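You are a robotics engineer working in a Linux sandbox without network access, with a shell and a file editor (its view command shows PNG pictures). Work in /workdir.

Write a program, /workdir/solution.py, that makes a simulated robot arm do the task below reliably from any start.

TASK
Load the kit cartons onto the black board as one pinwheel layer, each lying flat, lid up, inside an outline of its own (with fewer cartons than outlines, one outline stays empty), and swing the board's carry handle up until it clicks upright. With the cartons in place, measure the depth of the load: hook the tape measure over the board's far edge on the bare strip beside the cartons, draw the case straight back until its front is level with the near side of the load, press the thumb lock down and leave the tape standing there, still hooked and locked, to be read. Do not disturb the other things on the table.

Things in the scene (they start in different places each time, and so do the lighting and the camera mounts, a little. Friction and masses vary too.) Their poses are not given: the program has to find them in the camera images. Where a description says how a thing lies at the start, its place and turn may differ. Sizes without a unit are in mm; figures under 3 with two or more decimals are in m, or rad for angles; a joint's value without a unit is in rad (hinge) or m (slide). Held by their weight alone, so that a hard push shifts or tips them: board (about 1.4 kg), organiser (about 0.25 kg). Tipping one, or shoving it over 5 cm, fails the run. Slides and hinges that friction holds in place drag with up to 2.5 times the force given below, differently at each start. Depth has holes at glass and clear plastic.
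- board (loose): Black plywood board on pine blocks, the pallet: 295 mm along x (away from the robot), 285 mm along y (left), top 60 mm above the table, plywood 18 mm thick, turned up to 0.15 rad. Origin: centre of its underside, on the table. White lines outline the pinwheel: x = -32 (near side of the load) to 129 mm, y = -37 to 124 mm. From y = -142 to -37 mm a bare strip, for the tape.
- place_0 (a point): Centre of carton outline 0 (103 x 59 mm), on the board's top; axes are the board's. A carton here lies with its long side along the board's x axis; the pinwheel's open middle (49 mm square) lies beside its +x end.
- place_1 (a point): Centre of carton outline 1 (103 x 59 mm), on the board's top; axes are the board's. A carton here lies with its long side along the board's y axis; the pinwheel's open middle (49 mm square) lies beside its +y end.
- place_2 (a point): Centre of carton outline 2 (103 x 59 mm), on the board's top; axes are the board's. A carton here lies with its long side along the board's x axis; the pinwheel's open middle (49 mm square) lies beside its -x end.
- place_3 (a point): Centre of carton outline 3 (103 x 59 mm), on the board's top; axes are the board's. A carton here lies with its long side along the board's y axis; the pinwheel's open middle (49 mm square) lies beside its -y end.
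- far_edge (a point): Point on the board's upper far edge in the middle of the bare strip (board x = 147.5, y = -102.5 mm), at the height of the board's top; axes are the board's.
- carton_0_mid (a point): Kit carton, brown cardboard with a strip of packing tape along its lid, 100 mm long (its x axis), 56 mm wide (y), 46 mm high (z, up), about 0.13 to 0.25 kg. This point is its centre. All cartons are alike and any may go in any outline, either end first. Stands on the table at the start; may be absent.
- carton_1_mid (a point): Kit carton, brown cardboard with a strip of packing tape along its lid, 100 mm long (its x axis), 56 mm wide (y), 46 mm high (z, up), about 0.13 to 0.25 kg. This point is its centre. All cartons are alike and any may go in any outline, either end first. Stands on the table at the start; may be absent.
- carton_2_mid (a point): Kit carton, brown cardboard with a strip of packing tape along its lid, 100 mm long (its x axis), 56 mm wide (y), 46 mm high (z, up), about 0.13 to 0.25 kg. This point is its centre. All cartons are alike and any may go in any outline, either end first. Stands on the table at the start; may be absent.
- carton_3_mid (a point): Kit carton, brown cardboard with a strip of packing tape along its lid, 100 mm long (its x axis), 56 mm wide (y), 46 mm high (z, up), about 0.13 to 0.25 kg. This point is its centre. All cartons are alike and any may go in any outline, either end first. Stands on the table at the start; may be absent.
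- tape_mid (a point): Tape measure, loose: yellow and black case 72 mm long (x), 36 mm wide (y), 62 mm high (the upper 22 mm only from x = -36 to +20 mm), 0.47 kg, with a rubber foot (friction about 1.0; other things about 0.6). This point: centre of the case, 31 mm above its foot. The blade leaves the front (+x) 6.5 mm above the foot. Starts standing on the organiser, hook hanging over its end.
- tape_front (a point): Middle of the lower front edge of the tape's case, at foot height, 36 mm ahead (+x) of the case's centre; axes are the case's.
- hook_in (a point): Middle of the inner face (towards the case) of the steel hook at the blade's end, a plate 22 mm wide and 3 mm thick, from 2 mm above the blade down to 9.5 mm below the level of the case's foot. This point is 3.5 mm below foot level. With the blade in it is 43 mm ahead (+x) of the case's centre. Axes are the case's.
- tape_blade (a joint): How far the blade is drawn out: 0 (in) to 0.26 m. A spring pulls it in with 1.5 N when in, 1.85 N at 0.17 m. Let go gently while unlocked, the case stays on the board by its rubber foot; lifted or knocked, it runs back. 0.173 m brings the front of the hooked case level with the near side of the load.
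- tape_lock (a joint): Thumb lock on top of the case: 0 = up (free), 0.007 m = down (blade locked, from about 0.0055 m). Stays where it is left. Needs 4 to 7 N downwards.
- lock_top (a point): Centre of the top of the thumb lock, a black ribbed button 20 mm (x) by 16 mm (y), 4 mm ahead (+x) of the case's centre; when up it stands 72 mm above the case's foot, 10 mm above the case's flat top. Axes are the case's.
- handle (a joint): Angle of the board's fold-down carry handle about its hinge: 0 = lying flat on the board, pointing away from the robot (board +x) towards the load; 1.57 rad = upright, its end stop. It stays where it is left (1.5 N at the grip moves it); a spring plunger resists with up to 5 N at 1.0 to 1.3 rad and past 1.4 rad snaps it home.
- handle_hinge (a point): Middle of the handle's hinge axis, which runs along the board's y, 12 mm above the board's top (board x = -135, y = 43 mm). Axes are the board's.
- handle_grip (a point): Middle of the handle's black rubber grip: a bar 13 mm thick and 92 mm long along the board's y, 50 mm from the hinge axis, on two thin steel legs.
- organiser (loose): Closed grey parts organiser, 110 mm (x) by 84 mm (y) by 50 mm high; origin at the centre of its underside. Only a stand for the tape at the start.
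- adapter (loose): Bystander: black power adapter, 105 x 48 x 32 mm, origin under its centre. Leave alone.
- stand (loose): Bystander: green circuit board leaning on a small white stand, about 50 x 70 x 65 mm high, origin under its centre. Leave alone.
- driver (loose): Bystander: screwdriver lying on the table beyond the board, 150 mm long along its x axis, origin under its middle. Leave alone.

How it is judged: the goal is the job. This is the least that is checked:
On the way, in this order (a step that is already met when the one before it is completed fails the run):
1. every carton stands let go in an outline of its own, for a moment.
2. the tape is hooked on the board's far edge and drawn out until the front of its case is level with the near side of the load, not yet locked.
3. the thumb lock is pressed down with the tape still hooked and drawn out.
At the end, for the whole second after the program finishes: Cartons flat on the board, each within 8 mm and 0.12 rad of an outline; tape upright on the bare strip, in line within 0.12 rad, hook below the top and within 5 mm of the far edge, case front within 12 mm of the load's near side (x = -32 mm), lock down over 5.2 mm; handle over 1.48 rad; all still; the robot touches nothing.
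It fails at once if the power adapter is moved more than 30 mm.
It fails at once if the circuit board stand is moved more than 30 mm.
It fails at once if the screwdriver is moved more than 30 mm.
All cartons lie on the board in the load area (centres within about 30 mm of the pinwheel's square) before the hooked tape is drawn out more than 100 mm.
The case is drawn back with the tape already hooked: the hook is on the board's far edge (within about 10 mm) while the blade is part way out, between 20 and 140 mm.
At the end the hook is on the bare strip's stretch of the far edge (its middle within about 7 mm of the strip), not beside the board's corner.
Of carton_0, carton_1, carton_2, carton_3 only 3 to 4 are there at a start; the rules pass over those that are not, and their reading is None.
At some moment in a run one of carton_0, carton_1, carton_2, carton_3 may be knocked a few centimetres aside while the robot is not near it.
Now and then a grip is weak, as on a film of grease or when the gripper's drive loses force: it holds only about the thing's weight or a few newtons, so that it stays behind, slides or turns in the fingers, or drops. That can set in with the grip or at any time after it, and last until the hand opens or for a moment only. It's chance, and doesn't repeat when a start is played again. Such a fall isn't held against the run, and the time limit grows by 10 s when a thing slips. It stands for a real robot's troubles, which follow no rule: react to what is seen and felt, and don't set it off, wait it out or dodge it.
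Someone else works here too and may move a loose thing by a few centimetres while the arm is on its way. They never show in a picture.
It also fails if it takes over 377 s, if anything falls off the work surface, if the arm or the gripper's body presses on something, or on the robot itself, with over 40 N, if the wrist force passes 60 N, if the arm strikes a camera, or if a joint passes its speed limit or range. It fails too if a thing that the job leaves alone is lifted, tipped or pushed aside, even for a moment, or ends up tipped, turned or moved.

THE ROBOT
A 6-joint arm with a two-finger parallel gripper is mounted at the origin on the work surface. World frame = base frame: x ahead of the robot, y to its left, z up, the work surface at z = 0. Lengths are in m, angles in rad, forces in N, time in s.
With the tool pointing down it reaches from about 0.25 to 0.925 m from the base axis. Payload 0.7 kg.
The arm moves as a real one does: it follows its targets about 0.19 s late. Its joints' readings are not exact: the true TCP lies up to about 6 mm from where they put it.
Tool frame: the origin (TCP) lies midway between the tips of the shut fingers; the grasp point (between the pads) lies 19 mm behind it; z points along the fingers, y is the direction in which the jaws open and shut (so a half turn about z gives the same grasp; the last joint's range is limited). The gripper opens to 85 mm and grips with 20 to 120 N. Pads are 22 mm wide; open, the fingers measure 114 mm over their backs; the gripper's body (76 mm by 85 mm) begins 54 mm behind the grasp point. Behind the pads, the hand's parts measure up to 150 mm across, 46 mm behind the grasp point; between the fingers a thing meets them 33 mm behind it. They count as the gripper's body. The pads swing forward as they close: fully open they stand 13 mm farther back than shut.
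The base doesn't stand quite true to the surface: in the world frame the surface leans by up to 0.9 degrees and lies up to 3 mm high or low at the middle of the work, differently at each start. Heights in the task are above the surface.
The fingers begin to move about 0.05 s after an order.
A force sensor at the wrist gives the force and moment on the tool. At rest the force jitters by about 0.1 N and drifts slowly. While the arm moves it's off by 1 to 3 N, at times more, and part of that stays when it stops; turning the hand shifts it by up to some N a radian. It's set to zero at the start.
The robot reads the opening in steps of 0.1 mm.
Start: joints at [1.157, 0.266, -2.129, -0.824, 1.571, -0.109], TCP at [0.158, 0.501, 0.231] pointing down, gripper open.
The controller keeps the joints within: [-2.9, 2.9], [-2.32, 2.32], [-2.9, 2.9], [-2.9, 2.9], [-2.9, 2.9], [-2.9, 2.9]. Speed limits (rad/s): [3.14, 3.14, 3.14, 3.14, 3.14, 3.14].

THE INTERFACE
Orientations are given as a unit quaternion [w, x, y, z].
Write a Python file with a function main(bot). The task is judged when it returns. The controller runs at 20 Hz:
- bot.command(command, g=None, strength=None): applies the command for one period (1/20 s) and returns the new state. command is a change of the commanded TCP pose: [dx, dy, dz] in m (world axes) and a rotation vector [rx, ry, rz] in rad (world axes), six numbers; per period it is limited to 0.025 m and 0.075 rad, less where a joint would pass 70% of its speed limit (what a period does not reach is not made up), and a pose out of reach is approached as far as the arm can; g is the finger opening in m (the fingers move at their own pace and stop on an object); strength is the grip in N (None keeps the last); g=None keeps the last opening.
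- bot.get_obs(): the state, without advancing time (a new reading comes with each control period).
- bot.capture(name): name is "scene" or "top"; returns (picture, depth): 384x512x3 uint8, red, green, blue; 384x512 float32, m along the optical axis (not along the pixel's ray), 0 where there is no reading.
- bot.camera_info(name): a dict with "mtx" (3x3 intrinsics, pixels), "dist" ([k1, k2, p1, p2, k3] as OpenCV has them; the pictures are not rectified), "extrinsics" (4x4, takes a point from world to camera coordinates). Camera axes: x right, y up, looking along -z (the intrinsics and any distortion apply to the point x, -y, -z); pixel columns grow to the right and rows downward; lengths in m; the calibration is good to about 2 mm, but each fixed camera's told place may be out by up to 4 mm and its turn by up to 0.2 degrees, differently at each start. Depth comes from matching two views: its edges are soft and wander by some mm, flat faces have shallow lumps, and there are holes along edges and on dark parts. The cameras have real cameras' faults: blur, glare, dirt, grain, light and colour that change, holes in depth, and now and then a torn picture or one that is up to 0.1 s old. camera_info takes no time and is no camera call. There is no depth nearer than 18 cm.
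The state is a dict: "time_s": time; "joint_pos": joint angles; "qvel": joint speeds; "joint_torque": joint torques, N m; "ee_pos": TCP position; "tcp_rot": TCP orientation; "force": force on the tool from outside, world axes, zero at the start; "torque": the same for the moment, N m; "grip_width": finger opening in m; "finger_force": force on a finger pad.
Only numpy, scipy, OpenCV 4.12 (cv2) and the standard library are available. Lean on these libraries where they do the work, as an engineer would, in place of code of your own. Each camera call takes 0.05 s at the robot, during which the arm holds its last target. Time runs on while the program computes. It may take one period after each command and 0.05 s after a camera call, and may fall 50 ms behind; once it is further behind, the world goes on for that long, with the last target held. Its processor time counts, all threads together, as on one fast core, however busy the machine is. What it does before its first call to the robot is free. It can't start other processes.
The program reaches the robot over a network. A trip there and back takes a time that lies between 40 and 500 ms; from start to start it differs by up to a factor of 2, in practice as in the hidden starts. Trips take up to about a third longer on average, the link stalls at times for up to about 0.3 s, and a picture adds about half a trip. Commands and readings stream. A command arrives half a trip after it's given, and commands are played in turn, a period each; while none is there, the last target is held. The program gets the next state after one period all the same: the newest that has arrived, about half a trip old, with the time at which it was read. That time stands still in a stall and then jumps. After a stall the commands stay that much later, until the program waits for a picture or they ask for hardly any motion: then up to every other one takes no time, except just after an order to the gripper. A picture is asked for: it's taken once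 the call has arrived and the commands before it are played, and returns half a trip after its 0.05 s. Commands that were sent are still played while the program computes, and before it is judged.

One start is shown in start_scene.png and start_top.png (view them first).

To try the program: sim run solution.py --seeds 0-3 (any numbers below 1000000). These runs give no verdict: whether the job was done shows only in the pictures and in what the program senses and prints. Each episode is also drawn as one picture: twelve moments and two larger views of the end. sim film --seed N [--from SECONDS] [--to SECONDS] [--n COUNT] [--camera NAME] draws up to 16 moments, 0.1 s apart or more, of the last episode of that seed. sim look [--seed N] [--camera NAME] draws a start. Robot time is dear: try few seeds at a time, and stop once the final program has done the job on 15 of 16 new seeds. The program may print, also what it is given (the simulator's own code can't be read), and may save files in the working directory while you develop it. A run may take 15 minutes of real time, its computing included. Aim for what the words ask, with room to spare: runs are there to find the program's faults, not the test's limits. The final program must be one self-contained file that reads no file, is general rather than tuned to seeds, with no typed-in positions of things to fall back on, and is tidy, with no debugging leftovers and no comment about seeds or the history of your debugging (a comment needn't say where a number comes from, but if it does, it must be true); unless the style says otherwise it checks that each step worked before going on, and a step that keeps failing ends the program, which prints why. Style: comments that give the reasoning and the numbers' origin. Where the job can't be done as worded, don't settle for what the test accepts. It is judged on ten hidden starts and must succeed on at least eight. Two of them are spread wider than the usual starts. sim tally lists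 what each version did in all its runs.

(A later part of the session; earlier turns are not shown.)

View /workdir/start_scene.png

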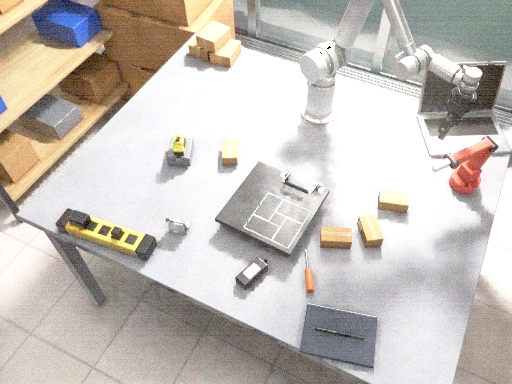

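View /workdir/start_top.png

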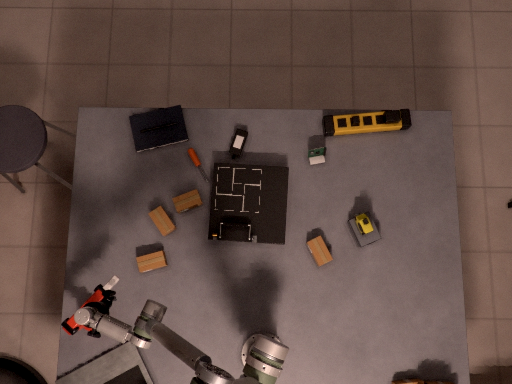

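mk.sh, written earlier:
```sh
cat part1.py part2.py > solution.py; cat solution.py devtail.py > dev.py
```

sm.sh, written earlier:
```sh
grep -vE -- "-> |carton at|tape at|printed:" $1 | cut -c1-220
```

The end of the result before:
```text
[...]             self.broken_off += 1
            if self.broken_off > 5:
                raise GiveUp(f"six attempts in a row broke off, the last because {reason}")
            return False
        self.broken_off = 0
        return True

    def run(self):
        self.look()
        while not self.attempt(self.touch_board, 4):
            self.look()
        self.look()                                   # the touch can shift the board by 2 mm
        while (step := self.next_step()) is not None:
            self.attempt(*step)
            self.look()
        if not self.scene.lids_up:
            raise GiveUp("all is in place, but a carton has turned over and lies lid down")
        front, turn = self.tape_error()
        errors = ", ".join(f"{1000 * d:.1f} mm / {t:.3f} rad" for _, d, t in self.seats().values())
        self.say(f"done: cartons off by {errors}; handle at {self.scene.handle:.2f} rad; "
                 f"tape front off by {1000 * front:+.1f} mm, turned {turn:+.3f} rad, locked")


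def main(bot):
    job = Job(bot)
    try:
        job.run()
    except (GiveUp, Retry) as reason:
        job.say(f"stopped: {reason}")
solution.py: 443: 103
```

```bash
cd /workdir && cat ed.py mk.sh sm.sh && sed -n 1,420p solution.py
```

```bash
cd /workdir && sed -n 420,850p solution.py
```

```bash
cd /workdir && sed -n 850,1300p solution.py
```

```text
s=open('solution.py').read()
def rep(a,b):
    global s
    assert s.count(a)==1,(s.count(a),a); s=s.replace(a,b)
def between(a,b,new):
    global s
    assert s.count(a)==1,(s.count(a),a)
    i=s.index(a); j=s.index(b,i); s=s[:i]+new+s[j:]
def save(): open('solution.py','w').write(s)
cat solution.py devtail.py > dev.py
grep -vE -- "-> |carton at|tape at|printed:" $1 | cut -c1-220
"""Load the cartons as a pinwheel, raise the handle, and measure the load with the tape.

The program is one loop: park the arm, look, and do the first thing that is still
undone. So the look after each action is its check, and a slip, a knock or a moved
thing needs no code path of its own: it is seen as work that is left.

Everything is planned in the "table frame": the world frame as the top camera sees it,
levelled so that the table is z = 0. Its offset from the arm's own readings is measured
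in the run: in height by touching the board, sideways from where the cartons land.
A pose is an array (x, y, yaw). Units are m, rad, N and s.
"""
import itertools
from dataclasses import dataclass

import cv2
import numpy as np
from scipy import ndimage, optimize, spatial, special
from scipy.spatial.transform import Rotation

# ---------------------------------------------------------------- sizes from the task
BOARD_HALF = np.array([0.1475, 0.1425])
BOARD_TOP, PLYWOOD = 0.060, 0.018
CARTON = np.array([0.100, 0.056, 0.046])
LOAD_NEAR = -0.032
LOAD_MIDDLE = np.array([0.0485, 0.0435])   # middle of x = -32..129, y = -37..124 mm
# The 161 mm square less half a carton puts the centres 30.5 and 52.5 mm from the middle.
# Each outline's x axis points to the end that lies beside the open middle.
OUTLINES = [np.r_[LOAD_MIDDLE + offset, k * np.pi / 2] for k, offset in enumerate(
    [(-0.0305, -0.0525), (0.0525, -0.0305), (0.0305, 0.0525), (-0.0525, 0.0305)])]
STRIP_Y = -0.1025
TAPE = np.array([0.072, 0.036, 0.062])
HOOK_AHEAD, HOOK_DROP = 0.043, 0.0095
LOCK_AHEAD, LOCK_UP, LOCK_DOWN = 0.004, 0.072, 0.065
ORGANISER_TOP = 0.050
HINGE = np.array([-0.135, 0.043, BOARD_TOP + 0.012])
HANDLE_ARM, HANDLE_BAR = 0.050, 0.013
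TIME_LIMIT = 377.0

# ---------------------------------------------------------------- the workplace
WORK_MIDDLE = np.array([0.55, 0.0, 0.0])   # only the pivot for levelling, not a thing's place
REACH = 0.92                               # just inside the arm's 0.925 m
WORK_X = (0.24, 0.83)                      # leaves out the clutter along the table's two edges
RELEASE = 0.014                            # the jaws let go by opening this much wider
PARK = np.array([0.28, 0.0, 0.20])         # close to the base, where it hides nothing


class Retry(Exception):
    """This attempt has failed; look again and carry on from what is seen."""


class GiveUp(Exception):
    """A step keeps failing; the message says which."""


# ================================================================ plane geometry
def wrap(angle, period=2 * np.pi):
    return (angle + period / 2) % period - period / 2


def axes(yaw):
    """Columns: the x and y axes of a frame turned by yaw."""
    c, s = np.cos(yaw), np.sin(yaw)
    return np.array([[c, -s], [s, c]])


def placed(pose, points):
    """Points given in the frame `pose`, in the table frame. Heights pass through."""
    out = np.array(points, float)
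    out[..., :2] = out[..., :2] @ axes(pose[2]).T + pose[:2]
    return out


def local(pose, points):
    """The inverse of placed()."""
    out = np.array(points, float)
    out[..., :2] = (out[..., :2] - pose[:2]) @ axes(pose[2])
    return out


def compose(pose, other):
    return np.r_[placed(pose, other[:2]), pose[2] + other[2]]


def relative(pose, other):
    return np.r_[local(pose, other[:2]), wrap(other[2] - pose[2])]


def within(pose, points, half):
    """Which points lie in the rectangle of half sizes `half` about `pose`."""
    return (np.abs(local(pose, points)[..., :2]) < half).all(-1)


def prism(profile, width):
    """Faces of a convex solid, anticlockwise from outside, from its anticlockwise x-z profile."""
    right = np.array([(x, -width / 2, z) for x, z in profile])
    left = right + [0, width, 0]
    return [right, left[::-1]] + [np.array([right[i], right[i - 1], left[i - 1], left[i]])
                                  for i in range(len(profile))]


def box(x0, x1, width, z0, z1):
    return prism([(x0, z0), (x1, z0), (x1, z1), (x0, z1)], width)


CARTON_FACES = box(-0.050, 0.050, 0.056, 0, 0.046)
# The case and its button as the cameras see them. The profile was fitted to sample pictures;
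# it is lower than the true case because the upper edges are rounded.
TAPE_FACES = prism([(-0.036, 0.003), (0.036, 0.003), (0.036, 0.033), (0.015, 0.056),
                    (-0.036, 0.056)], 0.036) + box(-0.006, 0.014, 0.016, 0.056, 0.069)


# ================================================================ cameras
class Camera:
    """A camera whose pose is levelled on the table it sees."""

    def __init__(self, bot, name):
        info = bot.camera_info(name)
        self.bot, self.name = bot, name
        self.mtx, self.dist = np.array(info["mtx"], float), np.array(info["dist"], float)
        to_world = np.linalg.inv(info["extrinsics"])
        self.rot = to_world[:3, :3] * [1, -1, -1]          # to OpenCV's camera axes
        self.pos = to_world[:3, 3].copy()
        self.pixels = np.stack(np.meshgrid(np.arange(512.0), np.arange(384.0)), -1)
        flat = cv2.undistortPoints(self.pixels.reshape(-1, 1, 2), self.mtx, self.dist)
        self.rays = np.dstack([flat.reshape(384, 512, 2), np.ones((384, 512))])
        self.plane = None

    def points(self, depth):
        return (self.rays * depth[..., None]) @ self.rot.T + self.pos

    def project(self, points):
        q = (points - self.pos) @ self.rot
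        n = q[..., :2] / q[..., 2:]
        r2 = (n ** 2).sum(-1, keepdims=True)
        n = n * (1 + r2 * (self.dist[0] + r2 * self.dist[1]))    # these lenses are radial only
        return n * np.diag(self.mtx)[:2] + self.mtx[:2, 2]

    def level(self, depth):
        """Fit the table as z = a x + b y + c about WORK_MIDDLE, and make it z = 0."""
        p = self.points(depth)[depth > 0] - WORK_MIDDLE
        p = p[(np.abs(p) < [0.35, 0.6, 0.035]).all(1)]
        design = np.c_[p[:, :2], np.ones(len(p))]
        keep = np.ones(len(p), bool)
        for band in (0.015, 0.008, 0.006, 0.006):           # down to twice the depth noise
            self.plane = np.linalg.lstsq(design[keep], p[keep, 2], rcond=None)[0]
            keep = np.abs(p[:, 2] - design @ self.plane) < band
        undo = lean(self.plane).inv().as_matrix()
        self.rot = undo @ self.rot
        self.pos = undo @ (self.pos - WORK_MIDDLE - [0, 0, self.plane[2]]) + WORK_MIDDLE

    def view(self, frames=3):
        """The median of three frames outvotes a torn one and lessens the grain."""
        shots = [self.bot.capture(self.name) for _ in range(frames)]
        depths = np.array([s[1] for s in shots])
        read = depths > 0
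        depth = np.where(read.all(0), np.median(depths, axis=0),
                         depths.sum(0) / np.maximum(read.sum(0), 1))
        if self.plane is None:
            self.level(depth)
        return View(self, np.median([s[0] for s in shots], axis=0), depth)


def lean(plane):
    """The rotation that takes the vertical to the plane's normal (small angles)."""
    return Rotation.from_rotvec([plane[1], -plane[0], 0])


class View:
    """One camera's picture, with a table-frame point and colour measures for each pixel."""

    def __init__(self, camera, rgb, depth):
        self.camera = camera
        self.read = depth > 0
        nearest = ndimage.distance_transform_edt(~self.read, return_distances=False,
                                                 return_indices=True)
        self.xyz = camera.points(cv2.medianBlur(depth[tuple(nearest)].astype(np.float32), 3))
        self.height = self.xyz[..., 2]
        radius = np.hypot(self.xyz[..., 0], self.xyz[..., 1])
        self.work = (radius < REACH) & (self.xyz[..., 0] > WORK_X[0]) & (self.xyz[..., 0] < WORK_X[1])
        # The table is grey, so dividing by its colour removes the light's tint and level.
        table = self.work & (np.abs(self.height) < 0.006)
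        rgb = (rgb / np.median(rgb[table], axis=0)).astype(np.float32)
        self.bright = rgb.mean(2)
        # Red less blue is near 0 for table, board, white lines and shadows alike, and it
        # mixes linearly at an edge, which makes it the measure to fit outlines to.
        self.warm = rgb[..., 0] - rgb[..., 2]
        r, g, b = cv2.split(cv2.GaussianBlur(rgb, (0, 0), 0.9))
        total = r + g + b + 0.3                   # 0.3 keeps grain on black from being colour
        # In well-exposed sample pictures `tint` was about 0.18 on cartons and 0.27 on the tape,
        # `yellowness` 0.1 and 0.2. A red or orange thing has twice a carton's 0.1 of r - g.
        self.redness = (r - g) / total
        self.tint = np.where(self.redness < 0.2, np.minimum((r - b) / total, (r - b) * 0.7), 0)
        self.yellowness = (g - b) / total

    def sample(self, image, points):
        """`image` at the pixels where the table-frame points appear."""
        uv = self.camera.project(points)
        return ndimage.map_coordinates(image, [uv[..., 1], uv[..., 0]], order=1,
                                       mode="nearest", output=float)

    def facing(self, faces, pose, base):
        """Pixel polygons of the faces that are turned to the camera."""
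        polygons = []
        for face in faces:
            corners = placed(pose, face) + [0, 0, base]
            normal = np.cross(corners[1] - corners[0], corners[2] - corners[1])
            if normal @ (self.camera.pos - corners[0]) > 0:
                polygons.append(self.camera.project(corners))
        return polygons

    def silhouette(self, faces, pose, base, grow):
        """Mask of the pixels within `grow` pixels of a solid."""
        corners = self.camera.project(placed(pose, np.vstack(faces)) + [0, 0, base])
        mask = np.zeros(self.height.shape, np.uint8)
        cv2.fillConvexPoly(mask, cv2.convexHull(np.int32(corners * 16)), 1, shift=4)
        return cv2.dilate(mask, np.ones((2 * grow + 1,) * 2, np.uint8)) > 0


# ================================================================ finding things
def best_rectangle(points, size, yaws, cell=0.004):
    """The pose of the rectangle that the points fill best, with few just outside it.

    Returns the pose and the filled share. A cell is about one pixel's footprint.
    """
    origin = points[:, :2].min(0) - 0.03
    cells = np.round((points[:, :2] - origin) / cell).astype(int)
    grid = np.zeros(cells.max(0) + 9, np.float32)
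    grid[tuple(cells.T)] = 1
    grid = cv2.morphologyEx(grid, cv2.MORPH_CLOSE, np.ones((3, 3)))
    n = int(np.hypot(*size) / 2 / cell) + 4
    offsets = np.stack(np.mgrid[-n:n + 1, -n:n + 1], -1) * cell
    best = (-np.inf, None, 0)
    for yaw in yaws:
        outside = (np.abs(offsets @ axes(yaw)) - np.array(size) / 2).max(-1)
        inner = np.clip(0.5 - outside / cell, 0, 1)
        rim = np.clip(0.5 - (outside - 2 * cell) / cell, 0, 1) - inner
        score = cv2.filter2D(grid, -1, (inner - 0.7 * rim) / inner.sum(),
                             borderType=cv2.BORDER_CONSTANT)
        peak = np.unravel_index(score.argmax(), score.shape)
        if score[peak] > best[0]:
            best = (score[peak], np.r_[origin + np.array(peak) * cell, yaw])
    return best[1], best[0]


def fit_solid(views, faces, pose, base, others=()):
    """Refine a coloured solid's pose by drawing it and comparing with the pictures.

    Each face gets a level of its own by linear least squares, so the lighting need not be
    known. `others` are (faces, pose, base) of neighbours, whose pixels are left out.
    Returns the pose and what stays unexplained, as a share of the pictures' spread.
    """
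    patches = []
    for view in views:
        mask = view.silhouette(faces, pose, base, 4)
        for other in others:
            mask &= ~view.silhouette(*other, 1)
        if mask.sum() > 100:
            values = view.warm[mask]
            patches.append((view, view.camera.pixels[mask], values / (values.std() + 0.02)))
    if not patches:
        return pose, 1.0

    def misfits(step):
        errors = []
        for view, pixels, values in patches:
            columns = [np.ones(len(pixels))]
            for polygon in view.facing(faces, pose + step, base):
                edges = np.roll(polygon, -1, 0) - polygon
                inward = edges[:, ::-1] * [1, -1] / np.linalg.norm(edges, axis=1)[:, None]
                depth = pixels @ inward.T - (polygon * inward).sum(1)
                cover = special.ndtr(depth / 0.7)            # the lenses blur by about 0.7 px
                if len(polygon) == 4:      # this form also holds for a face thinner than the blur
                    cover = np.maximum(cover[:, :2] + cover[:, 2:] - 1, 0)
                columns.append(cover.prod(1))
            design = np.array(columns).T
            levels = np.linalg.solve(design.T @ design + 0.05 * np.eye(len(columns)),
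                                     design.T @ values)
            errors.append(design @ levels - values)
        return errors

    def weighted(step, weights):
        return np.concatenate([w * e for w, e in zip(weights, misfits(step))])

    step, weights = np.zeros(3), np.ones(len(patches))
    for _ in range(2):             # the second pass trusts a grainy or washed-out picture less
        step = optimize.least_squares(weighted, step, args=(weights,), x_scale=[0.002, 0.002, 0.04],
                                      loss="soft_l1", f_scale=0.4, ftol=1e-3, max_nfev=15).x
        spreads = np.array([e.std() for e in misfits(step)])
        weights = 0.3 / (spreads + 0.1)
    return pose + step, spreads.mean()


def find_board(view, guess=None):
    """The board's pose: roughly from depth, then from its edges and the white lines."""
    if guess is None:
        p = view.xyz[view.work & (view.height > 0.054) & (view.height < 0.135)]
        if len(p) < 1000:
            raise GiveUp("the board is not to be seen")
        guess, filled = best_rectangle(p, 2 * BOARD_HALF, np.arange(-0.4, 0.41, 0.025))
        if filled < 0.6:
            raise GiveUp("nothing in the picture has the board's shape")
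    along = np.linspace(-0.92, 0.92, 60)[:, None]
    edge, outward = [], []
    for normal in np.array([(1, 0), (0, 1), (-1, 0), (0, -1)]):
        # Where the camera sees the plywood's side, the dark area ends at its lower edge.
        side_seen = normal @ (local(guess, view.camera.pos)[:2] - normal * BOARD_HALF) > 0
        xy = (normal + along * normal[::-1]) * BOARD_HALF
        edge.append(np.c_[xy, np.full(len(xy), BOARD_TOP - PLYWOOD * side_seen)])
        outward.append(np.tile(np.r_[normal, 0] * 0.003, (len(xy), 1)))
    edge, outward = np.vstack(edge), np.vstack(outward)
    ring = np.vstack([np.c_[along * 0.0515, np.full_like(along, s * 0.0295)] for s in (-1, 1)]
                     + [np.c_[np.full((30, 1), s * 0.0515), along[::2] * 0.0295] for s in (-1, 1)])
    lines = np.vstack([placed(outline, ring) for outline in OUTLINES])
    lines = np.c_[lines, np.full(len(lines), BOARD_TOP)]
    # The lines count only while the board is bare; half hidden, they would bias the fit.
    bare = np.mean(view.sample(view.height, placed(guess, lines)) > BOARD_TOP + 0.02) < 0.05
    edge_free = view.sample(view.height, placed(guess, edge - outward)) < BOARD_TOP + 0.008
    loaded = (view.height > BOARD_TOP + 0.025) | (view.tint > 0.1)
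    loaded = cv2.dilate(loaded.astype(np.uint8), np.ones((5, 5)))
    edge_free &= view.sample(loaded, placed(guess, edge)) < 0.5
    edge, outward = edge[edge_free], outward[edge_free]
    tone = cv2.GaussianBlur(view.bright, (0, 0), 0.7)

    def cost(step):
        pose = guess + step * [0.003, 0.003, 0.02]
        rise = (view.sample(tone, placed(pose, edge + outward))
                - view.sample(tone, placed(pose, edge - outward)))
        return -np.tanh(rise / 0.4).mean() - 2 * bare * view.sample(tone, placed(pose, lines)).mean()

    fit = optimize.minimize(cost, np.zeros(3), method="Nelder-Mead", options={
        "initial_simplex": np.vstack([np.zeros(3), np.eye(3)]), "xatol": 0.02, "fatol": 1e-4})
    return guess + fit.x * [0.003, 0.003, 0.02]


@dataclass(eq=False)
class Thing:
    size: np.ndarray
    faces: list
    pose: np.ndarray
    base: float            # height of its underside
    level: bool            # stands flat, the right way up, on a known surface

    @property
    def solid(self):
        return self.faces, self.pose, self.base


def lid_points(pose, half, z):
    """A level rectangle as points about 4 mm apart."""
    x, y = (np.linspace(-h, h, int(h / 0.002) + 1) for h in half[:2])
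    return placed(pose, np.stack(np.meshgrid(x, y, z), -1).reshape(-1, 3))


def colour_masks(views, board):
    """The top view's pixels on cartons or the tape, and those of them that are yellow.

    Either camera can be overexposed or veiled by glare. That only ever takes colour away, so
    each point gets the stronger colour of the two views, and the limits follow what is left.
    """
    top, oblique = views
    floor = BOARD_TOP * within(board, top.xyz, BOARD_HALF)
    # 25 mm above the floor leaves out the blade, the screwdriver and the handle's brass plunger.
    raised = top.work & (top.height > floor + 0.025) & (top.height < 0.185)
    points = top.xyz[raised]
    seen = np.abs(oblique.sample(oblique.height, points) - points[:, 2]) < 0.012
    tint, yellowness = top.tint.copy(), top.yellowness.copy()
    tint[raised] = np.maximum(tint[raised], seen * oblique.sample(oblique.tint, points))
    yellowness[raised] = np.maximum(yellowness[raised],
                                    seen * oblique.sample(oblique.yellowness, points))
    coloured = raised & (tint > np.clip(0.4 * np.percentile(tint[raised], 70), 0.02, 0.08))
    if not coloured.any():
        return coloured, coloured
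    return coloured, coloured & (yellowness > min(1.5 * np.median(yellowness[coloured]), 0.15))


def find_cartons(views, board, tape, coloured):
    top, oblique = views
    lids = coloured & (top.height > 0.032)
    if tape is not None:
        lids &= ~top.silhouette(*tape.solid, 2)
    half = CARTON[:2] / 2
    lid = BOARD_TOP + CARTON[2]
    poses = []
    # In the closed pinwheel the lids merge into one patch that could be split in many ways,
    # so the outlines are tried first.
    on_board = lids & (np.abs(top.height - lid) < 0.02)
    for outline in OUTLINES:
        pose = compose(board, outline)
        if top.sample(on_board.astype(float), lid_points(pose, half - 0.004, lid)).mean() > 0.85:
            poses.append(pose)
    labels, count = ndimage.label(cv2.dilate(lids.astype(np.uint8), np.ones((5, 5))))
    for label in np.flatnonzero(np.bincount(labels[lids], minlength=count + 1) > 100):
        p = top.xyz[lids & (labels == label)]
        while True:
            for pose in poses:
                p = p[~within(pose, p, half + 0.002)]
            if len(p) < 100:                       # a whole lid has about 400 pixels
                break
            pose, filled = best_rectangle(p, CARTON[:2], np.arange(0, np.pi, 0.07))
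            if filled < 0.5:
                break
            poses.append(pose)

    cartons = []
    for pose in poses:
        # Any lean or a wrong side up raises the middle of the lid. One camera's depth has lumps
        # of up to 6 mm, so the other is asked too, unless something hides the lid from it.
        middle = lids & within(pose, top.xyz, half - 0.014)
        height = np.median(top.height[middle]) if middle.any() else 0.0
        second = np.median(oblique.sample(oblique.height, lid_points(pose, half - 0.014, height)))
        if abs(second - height) < 0.012:
            height = (height + second) / 2
        floor = BOARD_TOP if within(board, pose[:2], BOARD_HALF) else 0.0
        level = abs(height - floor - CARTON[2]) < 0.0055
        base = floor if level else max(height - CARTON[2], 0.0)
        cartons.append(Thing(CARTON, CARTON_FACES, pose, base, level))
    for carton in cartons * 2:                     # twice, as the neighbours' masks improve
        if carton.level:
            others = [t.solid for t in cartons + [tape] if t not in (carton, None)]
            carton.pose, _ = fit_solid(views, *carton.solid, others)
```

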